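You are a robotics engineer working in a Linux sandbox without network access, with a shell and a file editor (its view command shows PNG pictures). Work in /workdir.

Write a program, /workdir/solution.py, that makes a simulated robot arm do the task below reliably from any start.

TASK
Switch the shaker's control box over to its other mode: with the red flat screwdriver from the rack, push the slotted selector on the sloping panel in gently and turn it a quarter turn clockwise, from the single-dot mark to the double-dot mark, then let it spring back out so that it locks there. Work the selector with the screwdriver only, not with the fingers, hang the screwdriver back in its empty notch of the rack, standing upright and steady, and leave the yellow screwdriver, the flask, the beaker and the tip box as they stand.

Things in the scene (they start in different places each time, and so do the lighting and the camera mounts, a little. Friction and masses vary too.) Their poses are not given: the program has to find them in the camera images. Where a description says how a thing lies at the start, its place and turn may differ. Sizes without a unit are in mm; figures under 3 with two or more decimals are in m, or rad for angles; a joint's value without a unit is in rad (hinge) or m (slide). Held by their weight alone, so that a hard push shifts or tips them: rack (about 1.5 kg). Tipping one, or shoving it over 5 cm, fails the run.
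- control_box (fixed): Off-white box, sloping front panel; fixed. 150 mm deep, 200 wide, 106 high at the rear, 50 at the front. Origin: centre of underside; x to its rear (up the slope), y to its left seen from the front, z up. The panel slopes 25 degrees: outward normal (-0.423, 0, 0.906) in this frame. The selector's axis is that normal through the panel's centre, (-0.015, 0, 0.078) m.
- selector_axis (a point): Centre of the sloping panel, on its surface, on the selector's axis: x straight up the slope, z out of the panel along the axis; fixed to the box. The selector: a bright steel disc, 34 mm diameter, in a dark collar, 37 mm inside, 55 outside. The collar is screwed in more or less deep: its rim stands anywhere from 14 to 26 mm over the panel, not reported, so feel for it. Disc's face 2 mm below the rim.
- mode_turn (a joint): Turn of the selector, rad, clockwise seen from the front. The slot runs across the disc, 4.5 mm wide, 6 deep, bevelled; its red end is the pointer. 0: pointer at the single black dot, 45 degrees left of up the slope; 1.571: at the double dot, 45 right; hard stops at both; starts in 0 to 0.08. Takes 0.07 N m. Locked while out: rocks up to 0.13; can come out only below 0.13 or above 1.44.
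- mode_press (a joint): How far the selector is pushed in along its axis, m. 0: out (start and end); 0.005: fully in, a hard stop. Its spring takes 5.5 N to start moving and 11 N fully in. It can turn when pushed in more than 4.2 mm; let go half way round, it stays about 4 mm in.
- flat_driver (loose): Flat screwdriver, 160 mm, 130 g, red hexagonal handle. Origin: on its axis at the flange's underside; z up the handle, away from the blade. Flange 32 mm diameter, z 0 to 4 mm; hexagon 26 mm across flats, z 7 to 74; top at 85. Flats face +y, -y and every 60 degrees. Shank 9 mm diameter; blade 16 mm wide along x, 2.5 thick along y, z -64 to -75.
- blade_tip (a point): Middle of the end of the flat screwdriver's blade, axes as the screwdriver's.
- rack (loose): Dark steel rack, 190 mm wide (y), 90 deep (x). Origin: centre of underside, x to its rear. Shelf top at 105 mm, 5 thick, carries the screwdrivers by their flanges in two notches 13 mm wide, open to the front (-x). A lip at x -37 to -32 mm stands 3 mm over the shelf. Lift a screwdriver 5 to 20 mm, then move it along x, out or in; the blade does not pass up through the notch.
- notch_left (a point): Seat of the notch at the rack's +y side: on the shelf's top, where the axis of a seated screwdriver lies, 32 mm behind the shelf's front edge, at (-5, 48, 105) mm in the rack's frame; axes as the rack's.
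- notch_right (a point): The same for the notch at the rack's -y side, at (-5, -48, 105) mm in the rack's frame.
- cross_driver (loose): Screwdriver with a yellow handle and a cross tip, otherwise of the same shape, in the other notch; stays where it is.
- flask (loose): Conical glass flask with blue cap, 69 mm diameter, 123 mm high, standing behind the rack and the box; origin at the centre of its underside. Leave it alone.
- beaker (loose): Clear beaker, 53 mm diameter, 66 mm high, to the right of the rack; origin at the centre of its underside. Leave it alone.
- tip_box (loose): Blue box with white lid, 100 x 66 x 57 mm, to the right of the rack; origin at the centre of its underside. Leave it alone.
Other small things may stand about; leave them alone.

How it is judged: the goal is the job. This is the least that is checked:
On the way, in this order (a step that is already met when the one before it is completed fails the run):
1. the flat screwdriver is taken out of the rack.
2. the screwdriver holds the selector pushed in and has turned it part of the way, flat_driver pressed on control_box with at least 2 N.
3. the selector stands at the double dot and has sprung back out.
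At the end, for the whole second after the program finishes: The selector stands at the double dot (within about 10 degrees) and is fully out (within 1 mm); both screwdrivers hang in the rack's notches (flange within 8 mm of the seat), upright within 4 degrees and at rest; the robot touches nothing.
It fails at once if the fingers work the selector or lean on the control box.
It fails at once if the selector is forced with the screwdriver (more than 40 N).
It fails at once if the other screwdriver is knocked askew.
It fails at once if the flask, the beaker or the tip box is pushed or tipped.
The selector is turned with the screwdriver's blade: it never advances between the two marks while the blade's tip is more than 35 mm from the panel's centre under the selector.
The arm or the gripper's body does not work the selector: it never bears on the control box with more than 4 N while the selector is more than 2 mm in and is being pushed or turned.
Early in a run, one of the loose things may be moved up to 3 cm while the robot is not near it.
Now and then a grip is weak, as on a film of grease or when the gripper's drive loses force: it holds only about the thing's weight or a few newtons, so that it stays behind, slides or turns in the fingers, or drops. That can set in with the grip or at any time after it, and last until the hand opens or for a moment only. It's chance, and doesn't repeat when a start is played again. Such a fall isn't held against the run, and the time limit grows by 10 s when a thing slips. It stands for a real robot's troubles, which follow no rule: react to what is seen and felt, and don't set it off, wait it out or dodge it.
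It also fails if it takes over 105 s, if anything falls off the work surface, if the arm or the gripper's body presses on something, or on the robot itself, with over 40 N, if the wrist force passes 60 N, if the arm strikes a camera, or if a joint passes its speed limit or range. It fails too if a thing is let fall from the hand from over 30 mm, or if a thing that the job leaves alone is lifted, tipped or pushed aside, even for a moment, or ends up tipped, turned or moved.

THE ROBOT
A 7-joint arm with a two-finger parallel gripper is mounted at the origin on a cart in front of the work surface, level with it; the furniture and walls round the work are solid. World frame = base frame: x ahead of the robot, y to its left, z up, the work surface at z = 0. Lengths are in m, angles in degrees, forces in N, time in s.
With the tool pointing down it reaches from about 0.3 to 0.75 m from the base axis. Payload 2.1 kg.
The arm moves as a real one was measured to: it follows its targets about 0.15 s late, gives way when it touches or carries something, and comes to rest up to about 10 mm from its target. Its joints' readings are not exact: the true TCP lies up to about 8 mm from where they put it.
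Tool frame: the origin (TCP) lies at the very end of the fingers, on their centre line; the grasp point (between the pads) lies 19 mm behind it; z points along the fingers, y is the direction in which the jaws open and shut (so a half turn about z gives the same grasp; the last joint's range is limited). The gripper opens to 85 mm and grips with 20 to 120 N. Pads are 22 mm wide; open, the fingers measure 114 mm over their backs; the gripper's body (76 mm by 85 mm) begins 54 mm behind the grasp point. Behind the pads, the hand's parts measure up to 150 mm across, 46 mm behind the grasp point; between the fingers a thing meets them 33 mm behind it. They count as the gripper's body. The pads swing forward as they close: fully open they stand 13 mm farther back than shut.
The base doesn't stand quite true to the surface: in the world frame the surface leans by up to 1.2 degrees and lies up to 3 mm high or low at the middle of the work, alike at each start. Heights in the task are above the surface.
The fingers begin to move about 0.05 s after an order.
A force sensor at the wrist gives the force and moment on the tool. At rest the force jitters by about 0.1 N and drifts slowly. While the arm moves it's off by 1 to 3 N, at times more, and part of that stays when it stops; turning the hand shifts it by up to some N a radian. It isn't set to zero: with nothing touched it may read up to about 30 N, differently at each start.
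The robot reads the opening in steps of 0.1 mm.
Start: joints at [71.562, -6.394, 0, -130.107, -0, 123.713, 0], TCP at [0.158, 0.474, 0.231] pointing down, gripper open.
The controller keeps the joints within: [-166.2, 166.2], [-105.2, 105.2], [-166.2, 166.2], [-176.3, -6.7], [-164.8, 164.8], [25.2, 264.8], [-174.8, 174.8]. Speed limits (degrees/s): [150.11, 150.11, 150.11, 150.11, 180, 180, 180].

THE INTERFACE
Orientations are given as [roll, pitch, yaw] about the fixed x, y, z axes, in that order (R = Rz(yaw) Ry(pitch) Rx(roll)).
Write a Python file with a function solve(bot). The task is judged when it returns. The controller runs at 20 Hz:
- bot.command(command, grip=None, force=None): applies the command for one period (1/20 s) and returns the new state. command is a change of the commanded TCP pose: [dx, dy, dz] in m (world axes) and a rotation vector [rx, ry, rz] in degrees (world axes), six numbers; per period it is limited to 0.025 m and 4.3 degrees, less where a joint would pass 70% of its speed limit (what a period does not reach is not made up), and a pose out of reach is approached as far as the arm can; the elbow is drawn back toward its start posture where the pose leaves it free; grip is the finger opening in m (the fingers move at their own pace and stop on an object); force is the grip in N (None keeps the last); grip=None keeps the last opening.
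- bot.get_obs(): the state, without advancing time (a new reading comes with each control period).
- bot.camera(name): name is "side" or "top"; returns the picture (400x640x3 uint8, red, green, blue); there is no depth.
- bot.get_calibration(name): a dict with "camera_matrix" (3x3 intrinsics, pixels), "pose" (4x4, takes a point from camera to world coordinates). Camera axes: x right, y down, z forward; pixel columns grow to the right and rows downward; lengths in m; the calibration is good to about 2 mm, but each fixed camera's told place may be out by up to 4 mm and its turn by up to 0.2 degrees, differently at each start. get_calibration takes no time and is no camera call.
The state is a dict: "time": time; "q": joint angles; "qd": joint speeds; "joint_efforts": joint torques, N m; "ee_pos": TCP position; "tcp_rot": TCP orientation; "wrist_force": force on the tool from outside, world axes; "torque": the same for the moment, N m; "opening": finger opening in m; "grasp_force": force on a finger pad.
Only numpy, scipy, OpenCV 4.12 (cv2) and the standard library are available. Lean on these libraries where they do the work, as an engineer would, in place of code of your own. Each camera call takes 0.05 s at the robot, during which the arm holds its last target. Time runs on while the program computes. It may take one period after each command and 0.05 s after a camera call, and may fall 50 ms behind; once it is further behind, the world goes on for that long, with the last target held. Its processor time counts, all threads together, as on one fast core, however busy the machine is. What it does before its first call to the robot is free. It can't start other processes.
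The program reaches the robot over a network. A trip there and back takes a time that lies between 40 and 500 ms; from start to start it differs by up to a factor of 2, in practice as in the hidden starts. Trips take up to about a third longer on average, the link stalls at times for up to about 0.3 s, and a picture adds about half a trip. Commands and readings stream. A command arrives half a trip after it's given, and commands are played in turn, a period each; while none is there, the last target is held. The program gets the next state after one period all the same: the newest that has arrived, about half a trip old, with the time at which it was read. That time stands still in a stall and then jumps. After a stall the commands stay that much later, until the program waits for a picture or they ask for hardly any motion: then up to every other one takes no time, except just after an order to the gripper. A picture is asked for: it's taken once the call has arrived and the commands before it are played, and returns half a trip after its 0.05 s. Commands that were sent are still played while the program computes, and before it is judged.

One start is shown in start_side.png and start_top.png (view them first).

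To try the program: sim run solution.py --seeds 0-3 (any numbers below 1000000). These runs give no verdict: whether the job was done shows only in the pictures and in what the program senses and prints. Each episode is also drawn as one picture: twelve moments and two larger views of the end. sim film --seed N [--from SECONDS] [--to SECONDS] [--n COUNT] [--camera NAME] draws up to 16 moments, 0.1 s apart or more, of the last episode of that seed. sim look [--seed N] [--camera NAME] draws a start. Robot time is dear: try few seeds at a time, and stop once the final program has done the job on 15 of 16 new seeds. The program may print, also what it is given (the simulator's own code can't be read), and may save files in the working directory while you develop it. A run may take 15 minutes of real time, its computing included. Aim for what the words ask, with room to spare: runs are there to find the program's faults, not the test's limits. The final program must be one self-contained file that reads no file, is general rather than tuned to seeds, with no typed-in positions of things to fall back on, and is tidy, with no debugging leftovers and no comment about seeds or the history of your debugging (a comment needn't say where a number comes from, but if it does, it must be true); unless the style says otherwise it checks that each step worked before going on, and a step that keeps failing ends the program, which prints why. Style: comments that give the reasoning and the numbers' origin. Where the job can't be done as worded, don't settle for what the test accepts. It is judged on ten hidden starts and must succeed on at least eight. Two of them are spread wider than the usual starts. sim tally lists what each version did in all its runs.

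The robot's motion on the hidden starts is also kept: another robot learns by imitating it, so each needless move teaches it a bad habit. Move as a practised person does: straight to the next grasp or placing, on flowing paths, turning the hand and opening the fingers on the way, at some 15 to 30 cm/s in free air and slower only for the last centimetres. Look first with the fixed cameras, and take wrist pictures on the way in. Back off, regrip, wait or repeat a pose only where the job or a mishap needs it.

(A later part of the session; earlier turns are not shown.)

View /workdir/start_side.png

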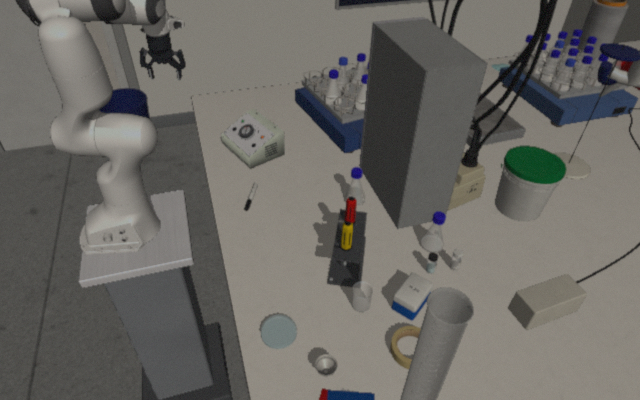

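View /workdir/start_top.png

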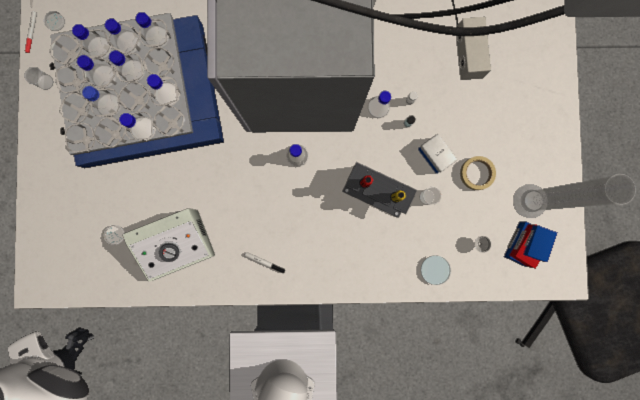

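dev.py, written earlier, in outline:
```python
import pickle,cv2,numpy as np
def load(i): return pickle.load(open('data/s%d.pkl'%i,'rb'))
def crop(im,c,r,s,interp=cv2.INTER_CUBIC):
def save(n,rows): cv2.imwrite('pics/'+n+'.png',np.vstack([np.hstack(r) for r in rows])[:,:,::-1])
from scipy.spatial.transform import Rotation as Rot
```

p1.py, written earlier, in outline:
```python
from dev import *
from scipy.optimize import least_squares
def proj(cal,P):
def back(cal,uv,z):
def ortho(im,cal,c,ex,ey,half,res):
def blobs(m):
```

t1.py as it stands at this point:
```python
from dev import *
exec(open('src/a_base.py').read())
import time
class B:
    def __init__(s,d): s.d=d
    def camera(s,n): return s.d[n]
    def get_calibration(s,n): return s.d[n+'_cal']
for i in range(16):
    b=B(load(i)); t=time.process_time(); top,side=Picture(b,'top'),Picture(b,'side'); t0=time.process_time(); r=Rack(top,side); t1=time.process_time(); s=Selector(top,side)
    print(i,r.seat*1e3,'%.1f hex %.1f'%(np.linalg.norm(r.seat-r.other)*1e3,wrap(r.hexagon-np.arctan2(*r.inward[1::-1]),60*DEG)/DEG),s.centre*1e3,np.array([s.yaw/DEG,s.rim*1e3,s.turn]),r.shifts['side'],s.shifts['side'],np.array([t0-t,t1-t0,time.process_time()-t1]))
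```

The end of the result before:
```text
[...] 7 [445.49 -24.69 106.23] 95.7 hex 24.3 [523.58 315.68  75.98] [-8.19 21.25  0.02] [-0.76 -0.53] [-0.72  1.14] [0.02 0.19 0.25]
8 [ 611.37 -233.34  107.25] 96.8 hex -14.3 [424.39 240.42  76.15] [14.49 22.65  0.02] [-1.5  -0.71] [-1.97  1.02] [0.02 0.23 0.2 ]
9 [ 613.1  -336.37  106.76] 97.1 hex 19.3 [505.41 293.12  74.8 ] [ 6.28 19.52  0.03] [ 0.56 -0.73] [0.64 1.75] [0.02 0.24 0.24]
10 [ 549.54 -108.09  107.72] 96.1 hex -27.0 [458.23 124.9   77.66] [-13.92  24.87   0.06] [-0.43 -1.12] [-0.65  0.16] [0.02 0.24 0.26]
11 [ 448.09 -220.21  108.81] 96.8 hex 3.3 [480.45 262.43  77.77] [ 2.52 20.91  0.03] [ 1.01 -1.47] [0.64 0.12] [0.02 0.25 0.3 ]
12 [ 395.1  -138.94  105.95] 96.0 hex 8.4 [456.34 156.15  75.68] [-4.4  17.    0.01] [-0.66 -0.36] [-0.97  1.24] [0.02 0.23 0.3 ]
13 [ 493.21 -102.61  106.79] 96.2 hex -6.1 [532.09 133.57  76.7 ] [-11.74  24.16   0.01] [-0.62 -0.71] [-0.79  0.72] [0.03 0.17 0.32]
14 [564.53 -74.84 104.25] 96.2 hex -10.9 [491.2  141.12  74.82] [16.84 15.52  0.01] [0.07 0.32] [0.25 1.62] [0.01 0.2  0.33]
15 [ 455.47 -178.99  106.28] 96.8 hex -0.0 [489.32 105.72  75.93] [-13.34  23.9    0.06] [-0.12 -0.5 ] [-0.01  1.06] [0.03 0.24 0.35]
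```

```bash
cd /workdir; sim run run.py --seeds 0-3; cat > pl.py <<'E'
from dev import *
import sys
def pl(f,t0=0,t1=1e9,name='p'):
    d=pickle.load(open('data/%s.pkl'%f,'rb')); L=[l for l in d['log'] if t0<=l['time']<=t1]; g=lambda k:np.array([l[k] for l in L])
    t=g('time'); R=Rot.from_euler('xyz',g('tcp_rot'),degrees=True)*Rot.from_rotvec([np.pi,0,0]); G=Rot.from_quat(g('grot'))
    er=(R*G.inv()).as_rotvec(degrees=True); W=np.c_[g('wrist_force'),g('torque')]-g('zero')
    W[np.abs(g('zero')).sum(1)==0]=0
    plot(name,t,[('pos err mm',np.clip((g('ee_pos')-g('goal'))*1e3,-12,12)),('rot err',np.clip(er,-2,2)),('trim',g('trim')[:,:3]*1e3),('F',W[:,:3]),('T',W[:,3:]),('Fz,Tz*100 hand',np.c_[R.inv().apply(W[:,:3])[:,2],100*R.inv().apply(W[:,3:])[:,2]]),('open, grip, speed cm/s',np.c_[g('opening')*1e3,g('grasp_force'),np.linalg.norm(np.diff(g('goal'),axis=0,prepend=g('goal')[:1]),axis=1)*2000])],list(g('tag')),H=200)
if __name__=='__main__': pl(sys.argv[1],*map(float,sys.argv[2:]))
E
python3 pl.py e2_45989
```

View /workdir/pics/p.png

```text
seed 0: ran (27.57 s, 0.12 s of it while the program computed)
  peaks (forces smoothed over 0.04 s; joint_speed as a share of its limit): {'wrist_N': 2.5, 'joint_speed': 0.32}
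  printed:
    cpu 0.19570498800000014 0.3391494909999999
    yaw 95.12006233095939 rack -0.33138346974907723 box -22.36825364293703
    open 0.025004000000000002 [-0.169743    0.23135372 -1.15967612  0.02008906  0.01878285 -0.00181185]
    [-0.5963572   0.0181248  -0.75298638  0.00100312  0.21024938  0.00294003]
    105 -42.871525116928495
    45 16.889632494495263
    -15 77.31928554058858
    45 25.47795837095152
    150 -74.30140527434808
    key 45989
seed 1: ran (26.87 s, 0.12 s of it while the program computed)
  peaks (forces smoothed over 0.04 s; joint_speed as a share of its limit): {'wrist_N': 2.55, 'joint_speed': 0.26}
  printed:
    cpu 0.2303083309999998 0.31117601800000005
    yaw 59.5381213040867 rack -8.78749940893749 box 12.273589759164423
    open 0.025004000000000002 [ 0.15318567 -0.15607604 -0.66544501 -0.01273294  0.00508755  0.0027047 ]
    [ 0.30664679 -0.0085362  -0.07697283 -0.01723305 -0.00567699  0.00281406]
    105 -103.08899145532372
    45 -51.27926349437938
    -15 3.5271295005096914
    45 -42.58218707051733
    150 -133.6486414743952
    key 46215
seed 2: ran (26.92 s, 0.12 s of it while the program computed)
  peaks (forces smoothed over 0.04 s; joint_speed as a share of its limit): {'wrist_N': 3.01, 'joint_speed': 0.27}
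  printed:
    cpu 0.22574001200000016 0.3142626789999998
    yaw 61.59582102047172 rack 0.07555762853662053 box 11.087510128335298
    open 0.025802000000000002 [ 0.54165968 -0.08164059 -0.15679087 -0.06108864 -0.1373799  -0.00154971]
    [ 0.0870137   0.17189811 -0.66059786 -0.02027528 -0.04913796 -0.00670978]
    105 -81.49874839029836
    45 -26.25823209690568
    -15 32.098653129679896
    45 -16.780673251195765
    150 -112.06964204113766
    key 44652
seed 3: ran (24.92 s, 0.09 s of it while the program computed)
  peaks (forces smoothed over 0.04 s; joint_speed as a share of its limit): {'wrist_N': 5.49, 'joint_speed': 0.25}
  printed:
    cpu 0.1668121629999999 0.26750557900000005
    yaw 59.36704352976597 rack -4.9635566657149495 box 21.229217221165033
    open 0.025137000000000003 [-0.280188   -0.0877522   0.64487345 -0.07336176  0.0207562   0.00773409]
    [-1.52501884  0.11032765 -0.48403623  0.00451116  0.4351827   0.00973812]
    105 -106.69779757760101
    45 -57.89767539626158
    -15 -7.5823720580034655
    45 -56.85185406861961
    150 -141.9263747884405
    key 46203
seed 0 drawn, picture: /workdir/pics/film_22_0.png
seed 1 drawn, picture: /workdir/pics/film_22_1.png
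seed 2 drawn, picture: /workdir/pics/film_22_2.png
seed 3 drawn, picture: /workdir/pics/film_22_3.png
4 run
```

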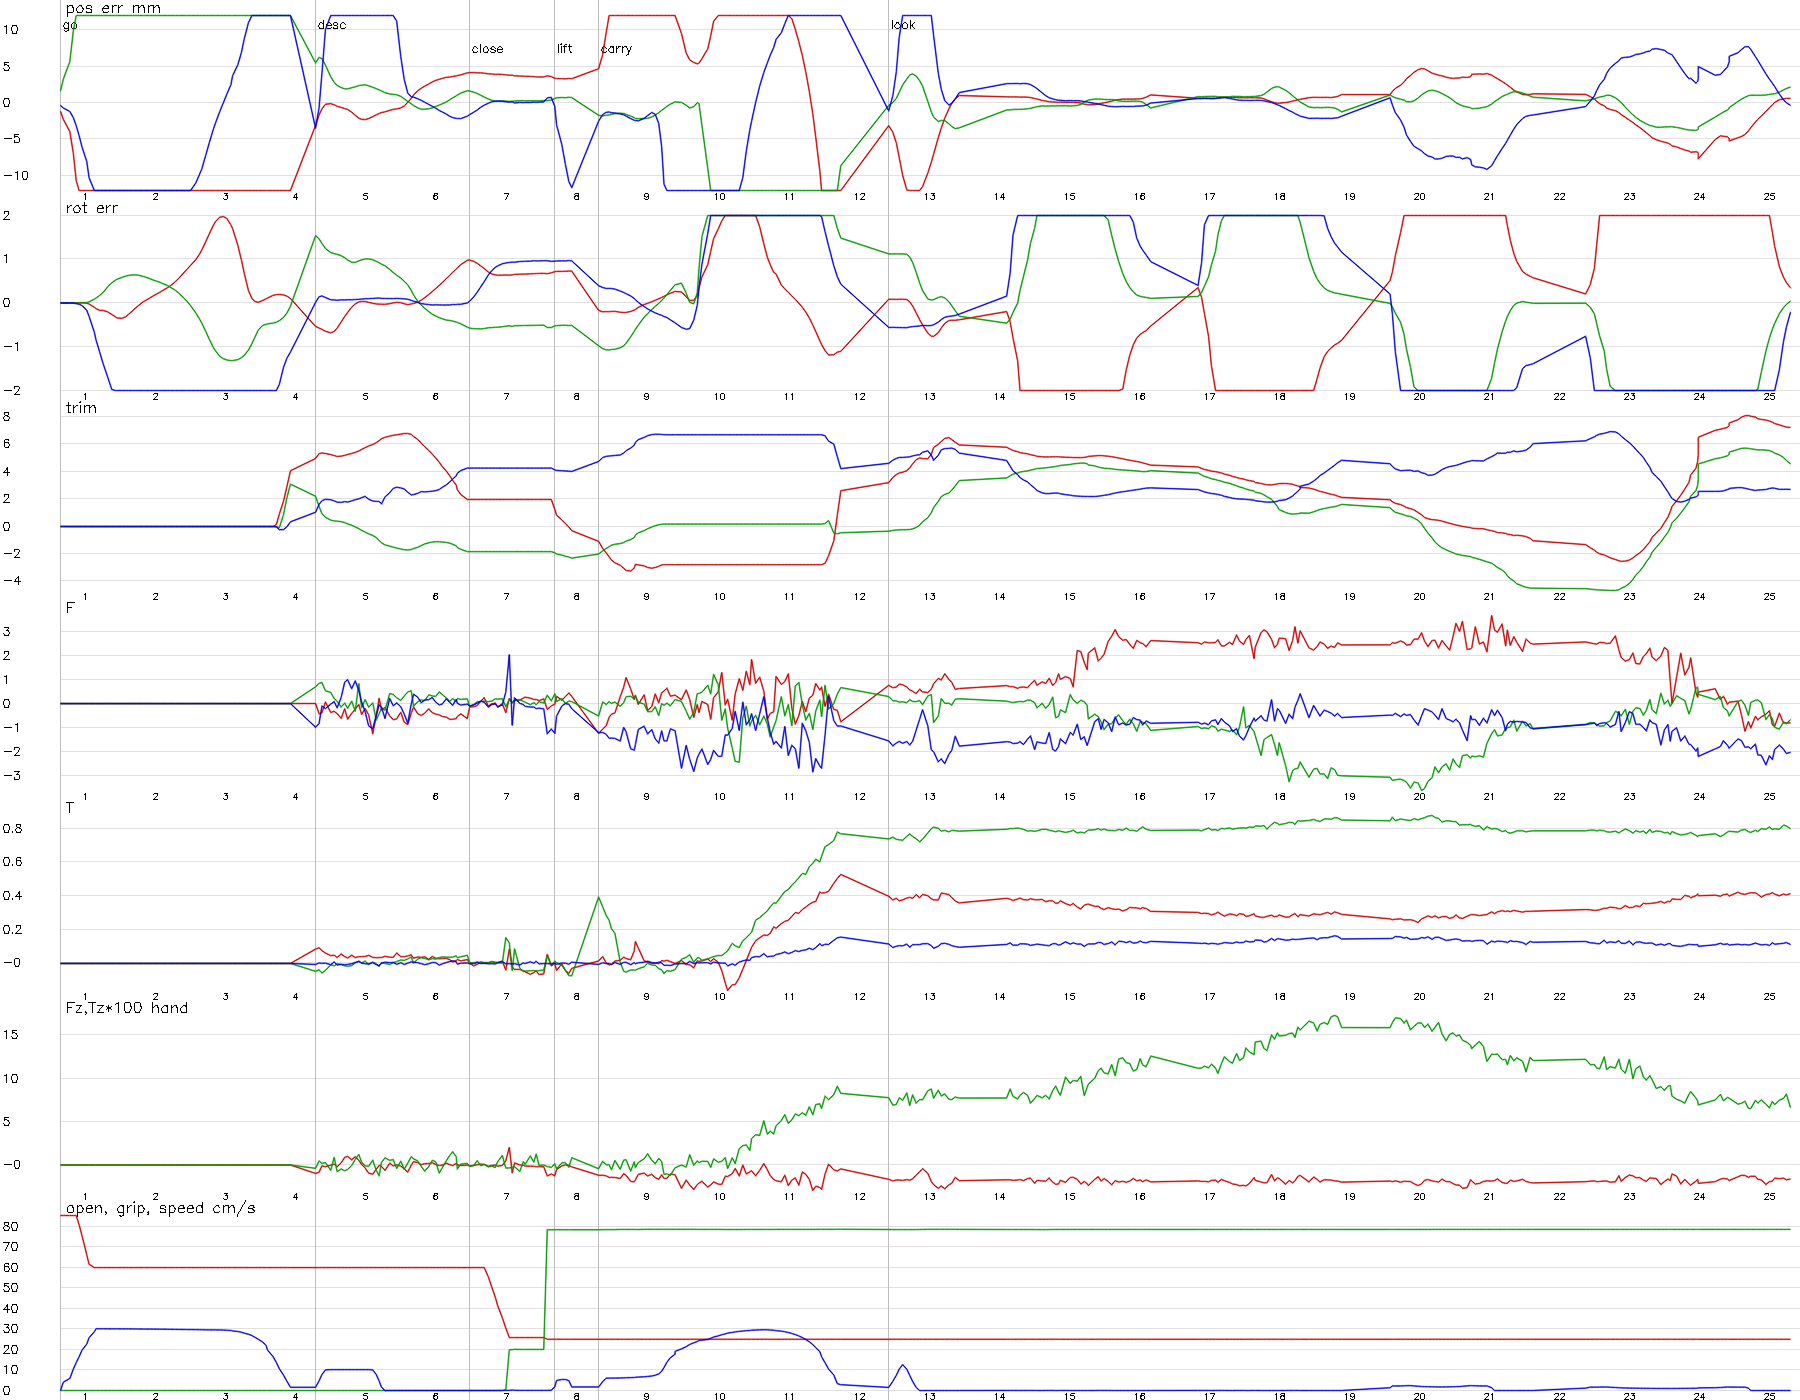

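```bash
cd /workdir; cat > kin.py <<'E'
from dev import *
A=[0,0,0,.0825,-.0825,0,.088];D=[.333,0,.316,0,.384,0,0];AL=np.radians([0,-90,90,90,-90,90,90])
def fk(q,L):
    T=np.eye(4);o=[];z=[]
    for a,d,al,t in zip(A,D,AL,q):
        c,s,ca,sa=np.cos(t),np.sin(t),np.cos(al),np.sin(al)
        T=T@np.array([[c,-s,0,a],[s*ca,c*ca,-sa,-sa*d],[s*sa,c*sa,ca,ca*d],[0,0,0,1]]); o.append(T[:3,3]); z.append(T[:3,2])
    p=T[:3,3]+L*T[:3,2]; z=np.array(z)
    return p,T[:3,:3],np.vstack([np.cross(z,p-np.array(o)).T,z.T])
E
cat > a3.py <<'E'
from kin import *
d=pickle.load(open('data/e1_46215.pkl','rb')); L=d['log']; g=lambda k:np.array([l[k] for l in L])
q=np.radians(g('q')); t=g('time'); p0,R0,_=fk(q[0],0); Lt=(g('ee_pos')[0]-p0)@R0[:,2]; print(Lt, np.abs([fk(a,Lt)[0] for a in q]-g('ee_pos')).max())
R=Rot.from_euler('xyz',g('tcp_rot'),degrees=True); k=np.maximum(np.arange(len(t))-4,0)
e=np.c_[g('cp')[k]-g('ee_pos'),(Rot.from_matrix(g('cR')[k])*R.inv()).as_rotvec()]
dq=np.degrees([np.linalg.pinv(fk(a,Lt)[2])@b for a,b in zip(q,e)])
plot('p',t,[('j%d dq(red) qd/5(green)'%(j+1),np.clip(np.c_[dq[:,j],g('qd')[:,j]/5],-2,2)) for j in range(7)]+[('q3,q5',g('q')[:,[2,4]])],list(g('tag')),H=190)
from p1 import proj
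rows=[]
for f in ('45989','46215','44652','46203'):
    d=pickle.load(open('data/e2_%s.pkl'%f,'rb')); P=d['pics']
    def c(p):
        o=p['obs']; R=Rot.from_euler('xyz',o['tcp_rot'],degrees=True); n=p['name']
        return crop(p['im'],proj(d['cal'][n],o['ee_pos']+R.apply([0,0,.05])),32,5)
    rows+=[[c(P[i]) for i in (2,4,6,8,10,14)],[c(P[i]) for i in (3,5,7,9,11,15)]]
save('z',rows[:4]); save('z2',rows[4:])
E
python3 a3.py
```

View /workdir/pics/p.png

View /workdir/pics/z.png

View /workdir/pics/z2.png

```text
0.2804 9.43689570931383e-16
```

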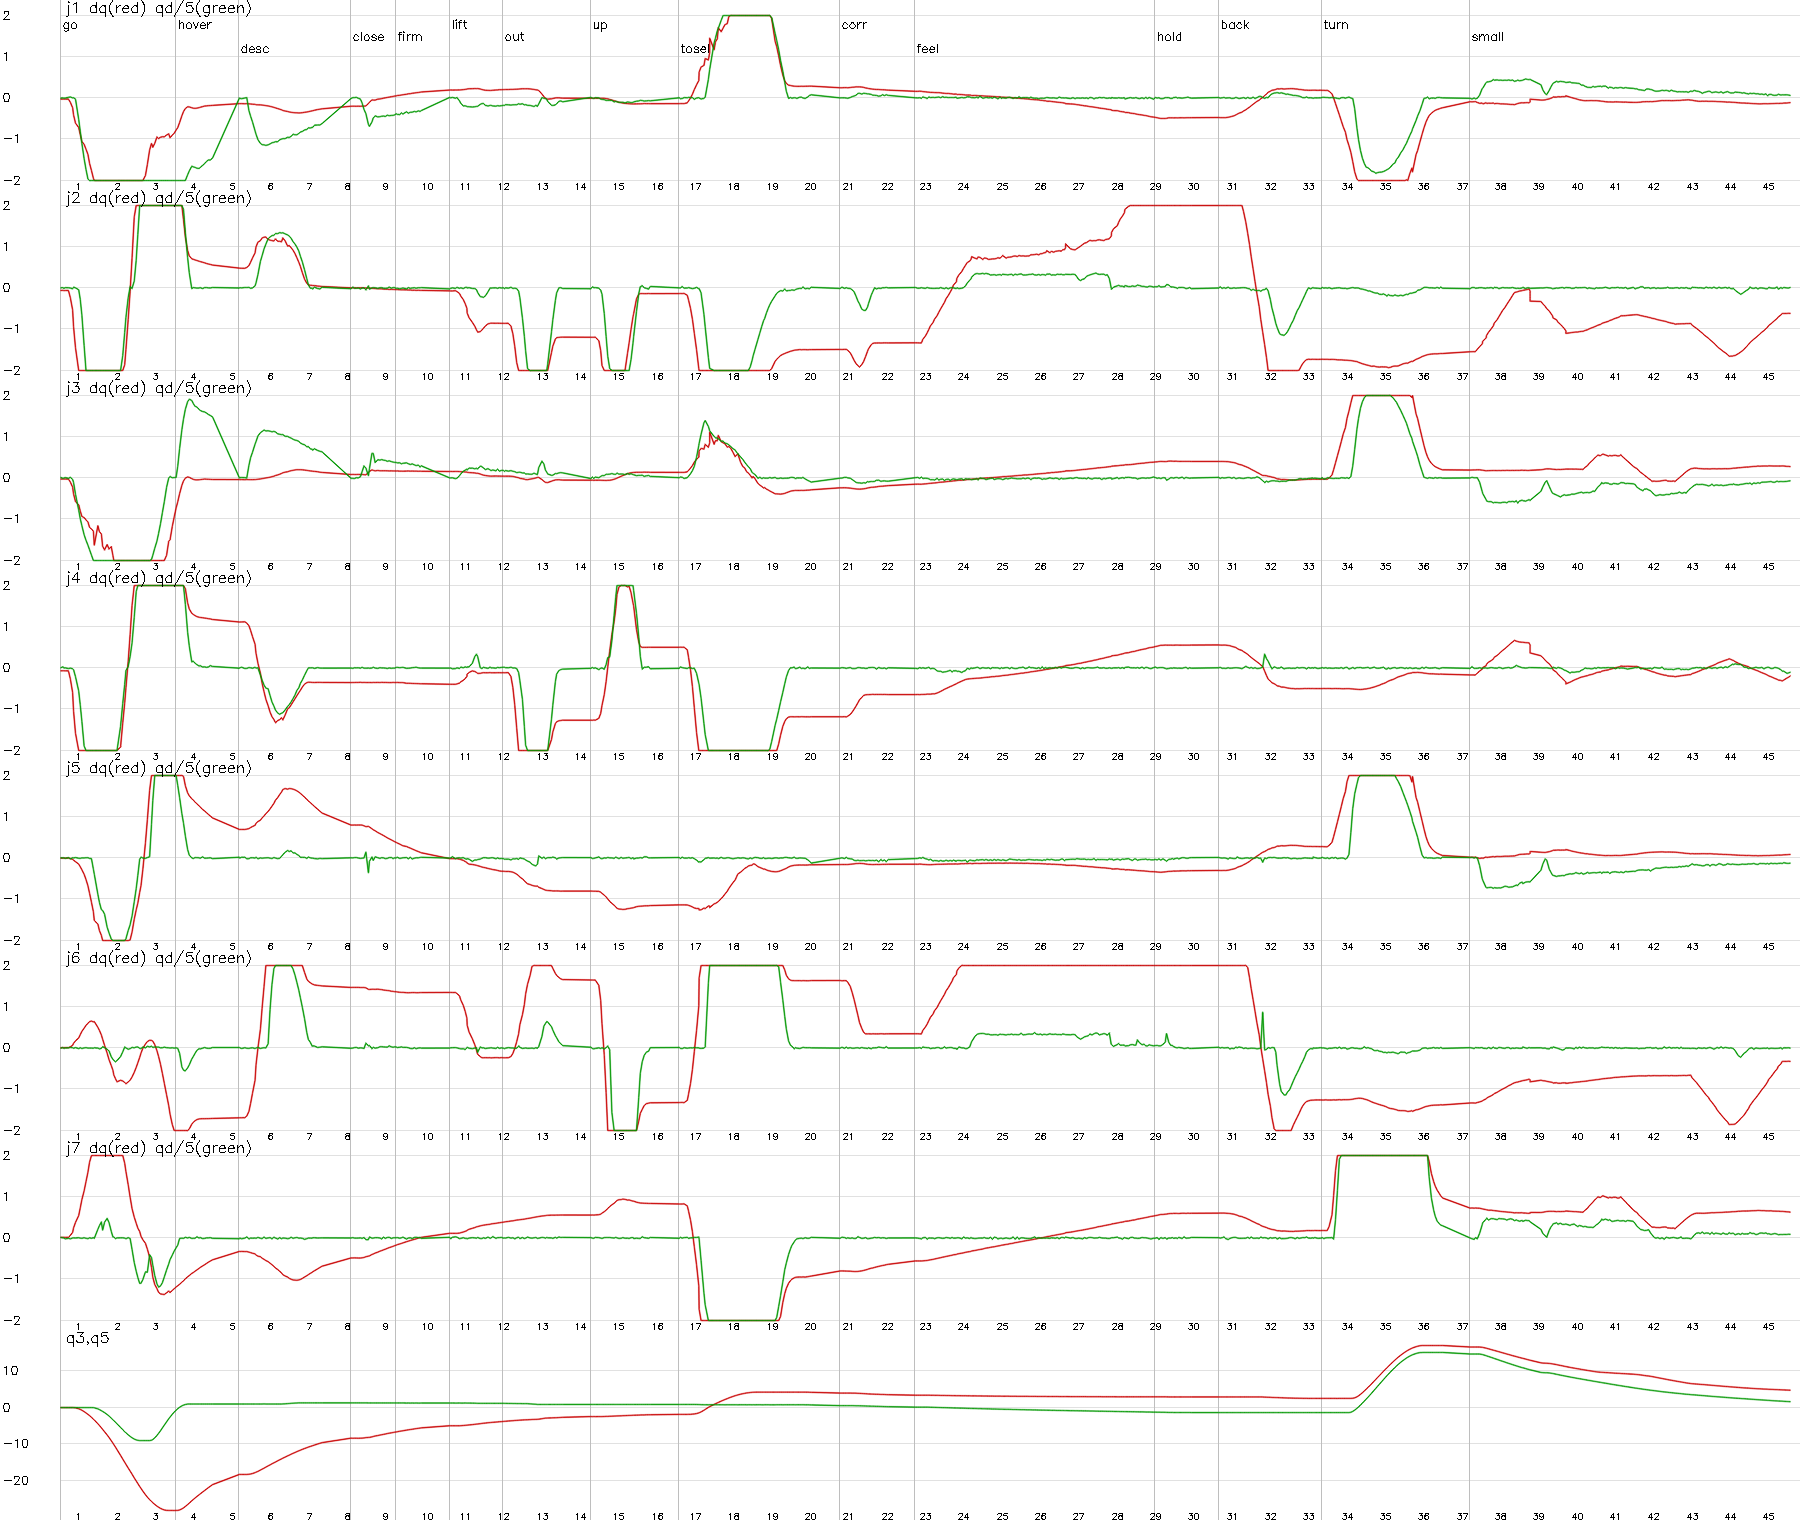

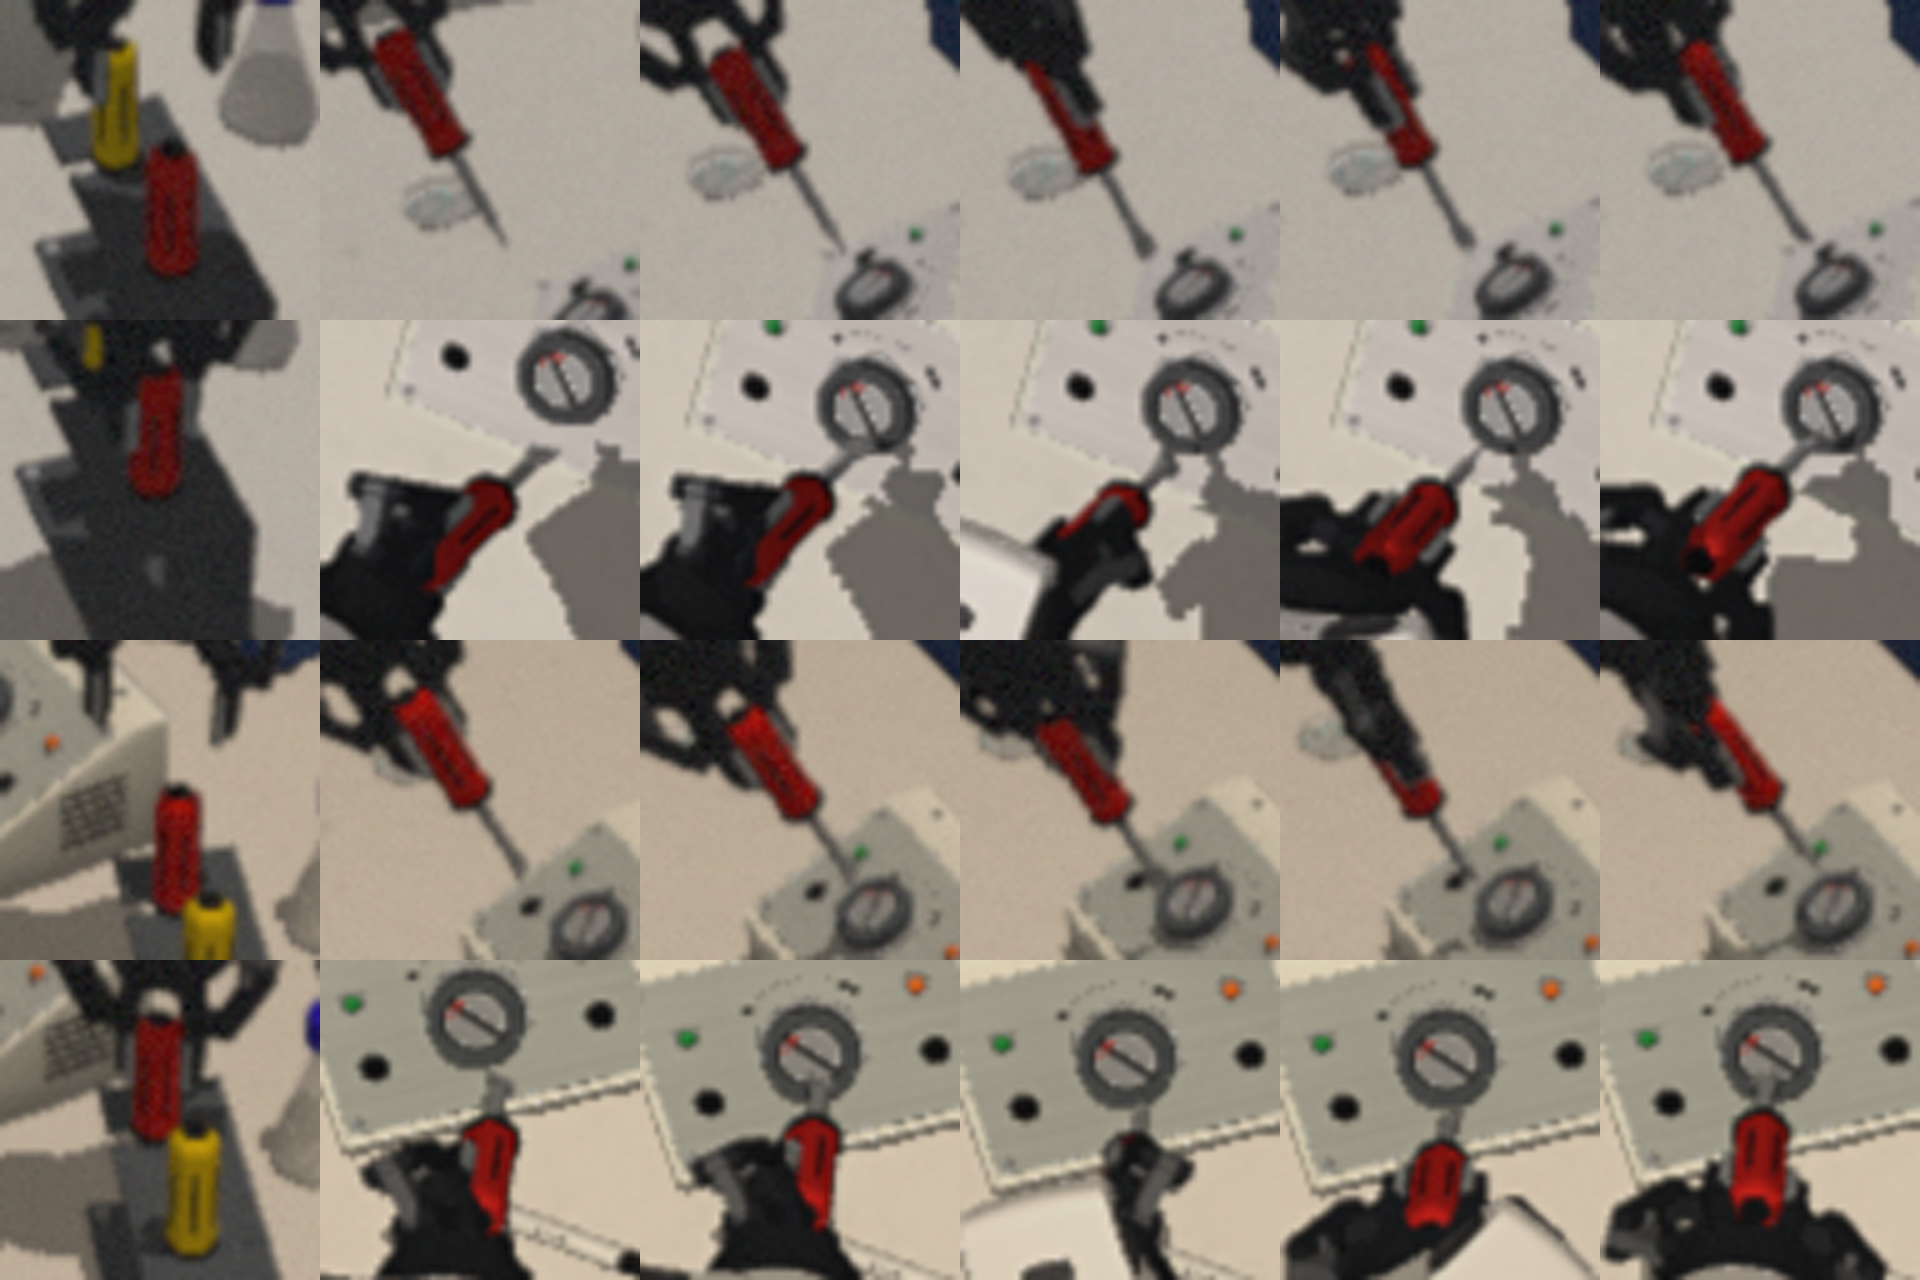

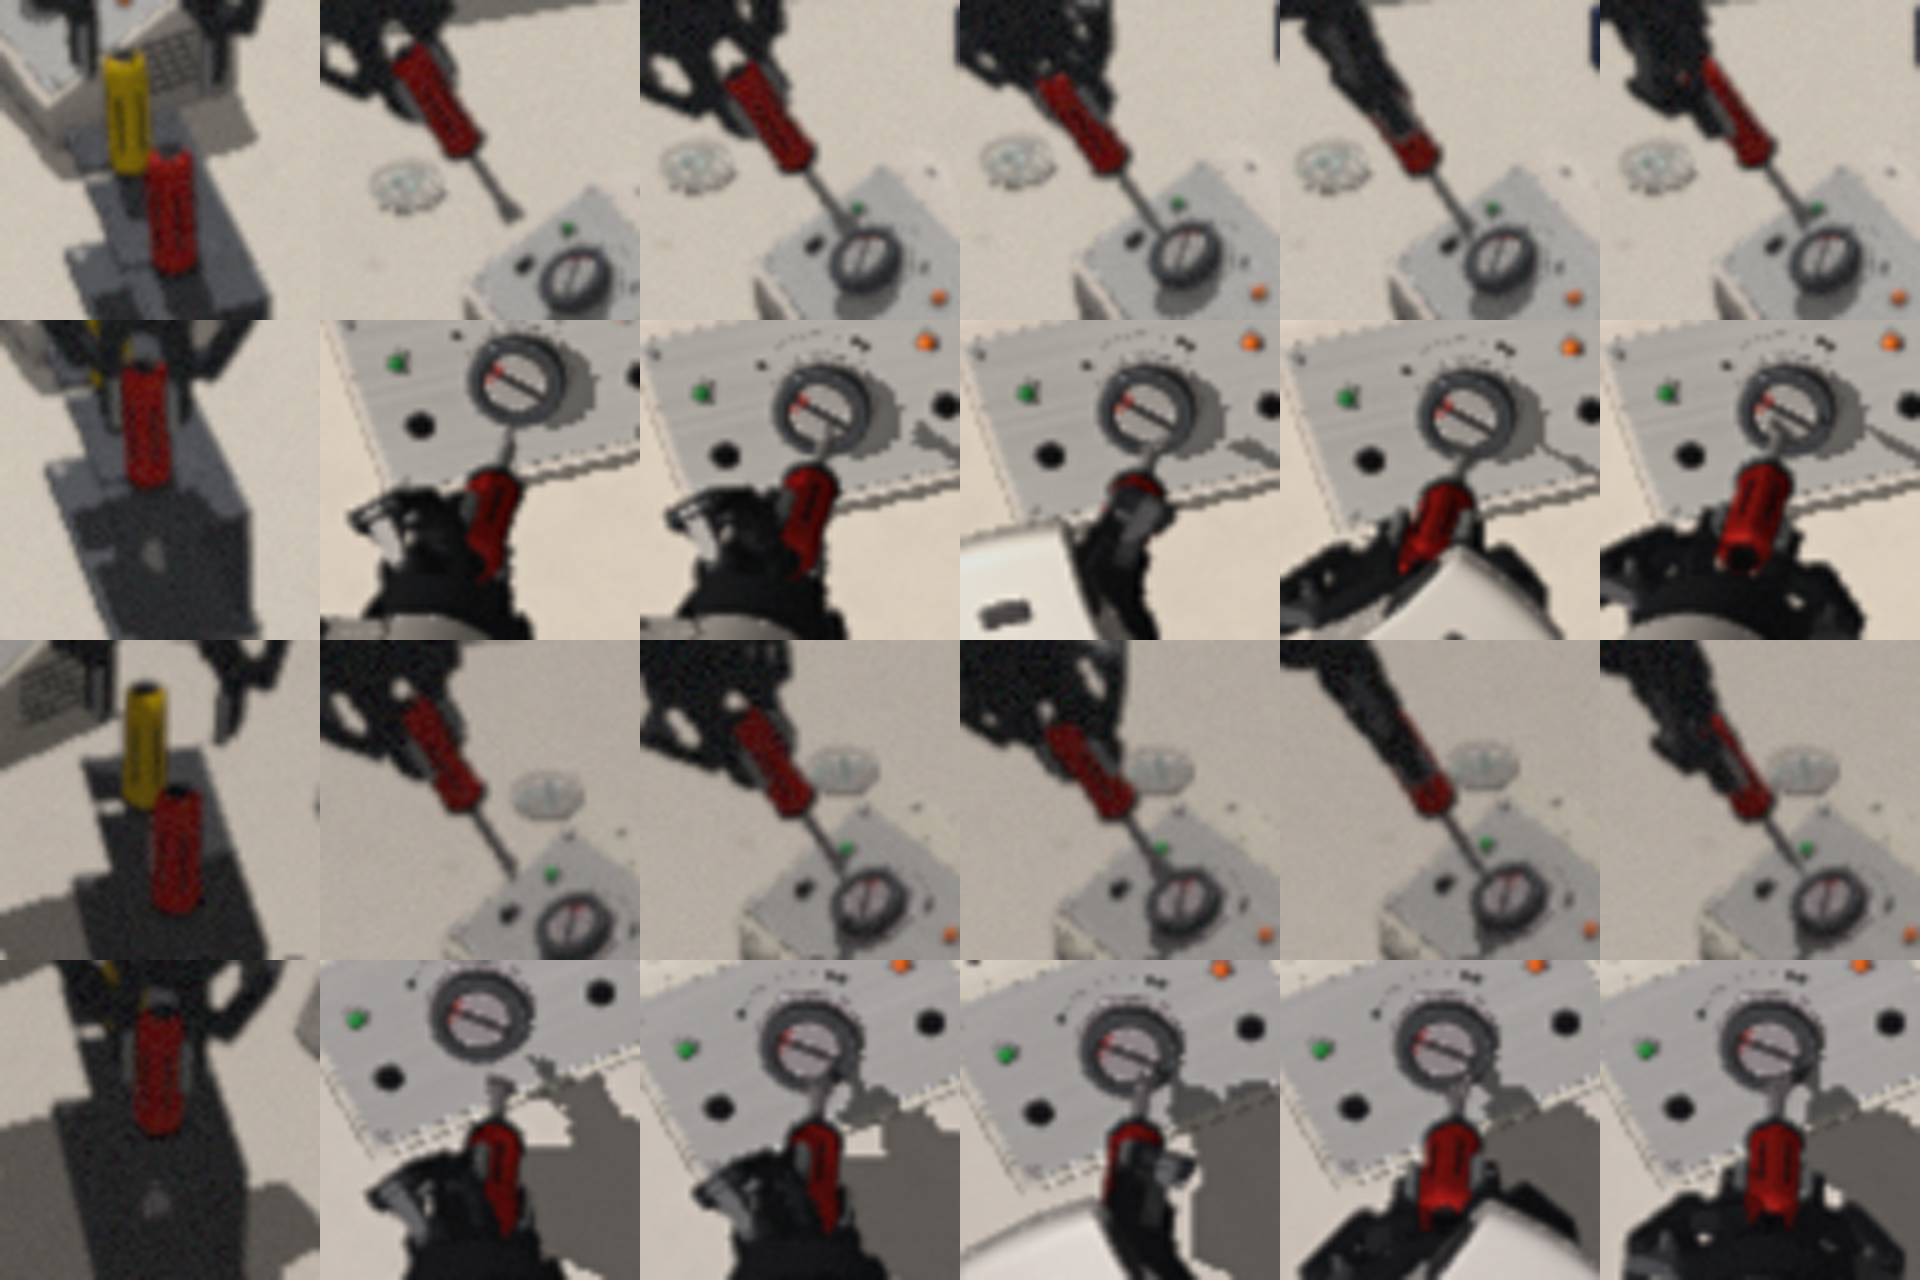

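```bash
cd /workdir; cat > src/b_held.py <<'E'


# ---------------------------------------------------------------- the screwdriver in the hand

def steel_model(origin, rot):
    """Layers: blade, shank, flange and handle."""
    blade = np.vstack([brick([-0.008, 0.008], [-0.00125, 0.00125], [-0.075, -0.064]), ring(0.0035, -0.056, 8)])
    layers = [[blade], [prism(0.004, -0.06, 0, 8)], [prism(0.016, 0, 0.004)], [prism(0.015, 0.007, 0.074, 6)]]
    return place(layers, rot, origin)


def hand_model(picture, pos, rot):
    """The parts of the hand that may hide the handle, drawn a little too large."""
    near = np.sign(rot.inv().apply(picture.eye - pos)[1])
    finger = np.vstack([brick([-0.016, 0.016], [0.013 * near, 0.024 * near], [-0.005]),
                        brick([-0.024, 0.024], [0.013 * near, 0.055 * near], [0.04, 0.08])])
    return place([[finger, prism(0.047, 0.065, 0.12), ring(0.02, 0.036)]], rot, pos)[0]


def fit_held(pictures, backgrounds, pos, rot, origin, held_rot, spins):
    def pose(p):
        return p[:3], rot * Rotation.from_rotvec([p[3], p[4], 0]) * held_rot * turn_z(p[5])

    def cut(p, margin):
        patches = []
        for picture in pictures:
            hand = hand_model(picture, pos + p[:3] - origin, rot)
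            for layers in handle_model(picture, *pose(p)), steel_model(*pose(p))[:3]:
                patch = Patch(picture, layers, margin)
                patch.mask[patch.mask] = patch.cover([hand])[:, 1] < 0.1
                patches.append(patch)
        return patches

    def residual(p, steel=True):
        o, r = pose(p)
        out = [p[3:5] / (np.array([.4,1.5]) * DEG) * 8]
        for picture, background, red, grey in zip(pictures, backgrounds, patches[::2], patches[1::2]):
            shares = red.cover(handle_model(picture, o, r))[:, 1:3]
            out.append(misfit(shares, red.read(picture.red)))
            if steel:
                shares = grey.cover(steel_model(o, r))
                shares[:, 0] *= grey.read(background.rgb).mean(axis=1) / 180
                shares = np.c_[shares[:, 0], shares[:, 1] + shares[:, 2], shares[:, 3:]]
                out.append(misfit(shares, grey.read(picture.rgb).mean(axis=1)))
        return np.concatenate(out)

    p = np.r_[origin, 0, 0, 0]
    patches = cut(p, 6)
    p[:3], _ = fit(lambda o: residual(np.r_[o, 0, 0, 0], False), p[:3], [0.0015] * 3)
    patches = cut(p, 3)
    steps = [0.0007] * 3 + [0.5 * DEG] * 2
    p[:5], _ = fit(lambda q: residual(np.r_[q, 0]), p[:5], steps)
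    patches = cut(p, 2)
    results = [fit(lambda q: residual(np.r_[q, s]), p[:5], steps, 4) for s in spins]
    best = int(np.argmin([c for _, c in results]))
    p = np.r_[results[best][0], spins[best]]
    return p, pose(p), [c for _, c in results], patches
E
cat > t2.py <<'E'
from dev import *
import time
exec(open('src/a_base.py').read()); exec(open('src/b_held.py').read())
class B:
    def __init__(s,d,i): s.d=d; s.i=i
    def camera(s,n): return s.d['pics'][s.i]['im']
    def get_calibration(s,n): return s.d['cal'][n]
def pic(d,i): return Picture(B(d,i),d['pics'][i]['name'])
def hp(o): return o['ee_pos'],Rot.from_euler('xyz',o['tcp_rot'],degrees=True)*Rot.from_rotvec([np.pi,0,0])
rows=[]
for f in ('45989','46215','44652','46203'):
    d=pickle.load(open('data/e2_%s.pkl'%f,'rb')); top,side=pic(d,0),pic(d,1); r=Rack(top,side); s=Selector(top,side); row=[]; A=[];b=[]
    for i in range(4,len(d['pics']),2):
        S,T=pic(d,i),pic(d,i+1); S.shift=s.shifts['side']; T.shift=s.shifts['top']
        pos,rot=hp(d['pics'][i+1]['obs']); o=pos+rot.apply([0,0,-.041]); t=time.process_time()
        p,(O,R),c,P=fit_held([T,S],[top,side],pos,rot,o,Rot.identity(),np.radians([0,60,120]))
        e=s.rot.inv().apply(O+R.apply(TIP)-o-rot.apply(TIP))*1e3
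        print(f,'tip off',e,'tilt',p[3:]/DEG,np.round(np.array(c)-min(c)),round(min(c)),'%.2f'%(time.process_time()-t),'moved',np.linalg.norm(pos-d['pics'][i]['obs']['ee_pos']).round(4))
        M=(s.rot.inv()*rot).as_matrix(); A.append(np.c_[np.eye(3),M[:,:2]]); b.append(e)
        if i in (4,8,10):
          for k in (T,S):
            c0=k.project(O+R.apply([0,0,-.01])); im=crop(np.uint8(np.clip(k.rgb,0,255)),c0,26,6,cv2.INTER_NEAREST)
            for l in steel_model(O,R): cv2.polylines(im,[cv2.convexHull(np.int32(((k.project(l[0])-np.int32(c0)+26.5)*6-.5)*16))],True,(0,255,255),1,cv2.LINE_AA,4)
            row.append(im)
    x=np.linalg.lstsq(np.vstack(A),np.hstack(b))[0]; print('bias,e',x,'res',(np.hstack(b)-np.vstack(A)@x).reshape(-1,3).T)
    rows.append(row)
save('z',rows)
E
OMP_NUM_THREADS=1 python3 t2.py
```

View /workdir/pics/z.png

```text
45989 tip off [ -9.22 -10.33  -7.66] tilt [0.95 3.16 0.  ] [    0.  7802. 10189.] 53411 0.66 moved 0.0048
45989 tip off [  0.85 -13.15   7.12] tilt [0.83 3.49 0.  ] [    0.  7730. 10497.] 16501 0.46 moved 0.0013
45989 tip off [-45.68  71.02 -37.42] tilt [ -3.29   4.31 120.  ] [ 442. 5376.    0.] 4915 0.41 moved 0.0008
45989 tip off [-12.75  -1.15   4.89] tilt [-0.99  3.17  0.  ] [   0. 8147. 9541.] 28183 0.50 moved 0.0008
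45989 tip off [-9.97 -9.79  6.55] tilt [0.41 3.02 0.  ] [    0. 11312.  8296.] 14934 0.51 moved 0.0003
45989 tip off [ 4.67 -9.05  6.3 ] tilt [1.58 2.22 0.  ] [   0. 4956. 1524.] 21572 0.48 moved 0.0
bias,e [ -2.16   8.98  -3.44 -11.16  13.45] res [[  3.13  13.13 -26.11  -3.27   9.58   3.54]
 [ -5.11  -7.88  60.44 -26.   -20.59  -0.86]
 [ -4.55  10.66 -34.07   8.17   9.97   9.82]]
46215 tip off [-9.06 -2.77 15.7 ] tilt [  1.    -0.08 120.  ] [1247. 1515.    0.] 58142 0.37 moved 0.0037
46215 tip off [-0.85 -9.54  7.32] tilt [  0.44   2.27 120.  ] [1048. 1824.    0.] 13061 0.38 moved 0.0001
46215 tip off [ -7.05  62.76 -58.79] tilt [ -1.79   5.42 120.  ] [1251. 2202.    0.] 7063 0.33 moved 0.0
46215 tip off [ -6.04 118.61 -85.  ] tilt [  4.13   3.44 120.  ] [4819. 4966.    0.] 5589 0.55 moved 0.0005
46215 tip off [ -6.44  74.29 -65.37] tilt [ -1.58   5.12 120.  ] [1823. 4028.    0.] 5613 0.44 moved 0.0001
46215 tip off [ 5.83 -2.31  7.55] tilt [ -0.26   1.86 120.  ] [3615. 3467.    0.] 13086 0.42 moved 0.0002
bias,e [ 29.36  49.2  -29.85 -28.51  47.97] res [[  0.69   8.73  17.77 -20.4   18.14 -24.93]
 [-12.17 -18.77   0.21  15.66  10.79   4.28]
 [ 44.51  37.46 -28.92 -54.86 -35.69  37.5 ]]
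44652 tip off [-5.49 -7.08 14.23] tilt [ 1.05  2.23 60.  ] [6273.    0. 7829.] 45982 0.54 moved 0.0038
44652 tip off [ 1.06 -8.84  5.11] tilt [ 0.01  2.15 60.  ] [3974.    0. 2939.] 12249 0.42 moved 0.0
44652 tip off [-6.99 -5.96  5.66] tilt [ 1.15  1.03 60.  ] [2147.    0. 3552.] 9890 0.40 moved 0.0003
44652 tip off [-9.39 -2.1   5.  ] tilt [-1.35  1.29 60.  ] [2212.    0. 2424.] 14139 0.51 moved 0.0005
44652 tip off [ -4.59  32.56 -24.12] tilt [ 0.3   1.56 60.  ] [3303.    0. 5398.] 6142 0.36 moved 0.0002
44652 tip off [ 3.64 -4.46  5.14] tilt [ 0.45  0.78 60.  ] [4284.    0. 5890.] 16752 0.35 moved 0.0002
bias,e [ 0.28  2.43  1.85 -4.42  5.32] res [[ -1.8    4.78  -0.39  -6.82   2.01   2.21]
 [ -3.84  -5.62  -9.03 -10.83  29.4   -0.07]
 [ 12.44   3.25   3.82   3.18 -25.96   3.28]]
46203 tip off [-9.11 -2.78  6.93] tilt [ 0.39 -0.83  0.  ] [   0. 2812. 1980.] 51299 0.51 moved 0.0048
46203 tip off [-3.51 -7.43  7.83] tilt [  0.29   1.41 120.  ] [1163. 2642.    0.] 18891 0.44 moved 0.0002
46203 tip off [-4.68 -9.68  5.06] tilt [ -0.55   3.05 120.  ] [1793. 1859.    0.] 9561 0.51 moved 0.0011
46203 tip off [-6.33 -6.67  8.86] tilt [ -0.45   1.29 120.  ] [3935. 2024.    0.] 16853 0.38 moved 0.0001
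46203 tip off [ -0.85  14.36 -12.45] tilt [  0.03   2.   120.  ] [2076. 2881.    0.] 7374 0.46 moved 0.0001
46203 tip off [-3.57 -5.88  8.69] tilt [ -0.26   0.38 120.  ] [5088. 3431.    0.] 29455 0.32 moved 0.0003
bias,e [-3.66 -3.97  4.15  1.06  1.98] res [[ -3.25   2.35  -0.34  -4.21   3.43   2.02]
 [  0.71  -3.95  -7.85  -4.34  16.17  -0.74]
 [  2.75   3.68   0.92   4.71 -16.6    4.54]]
```

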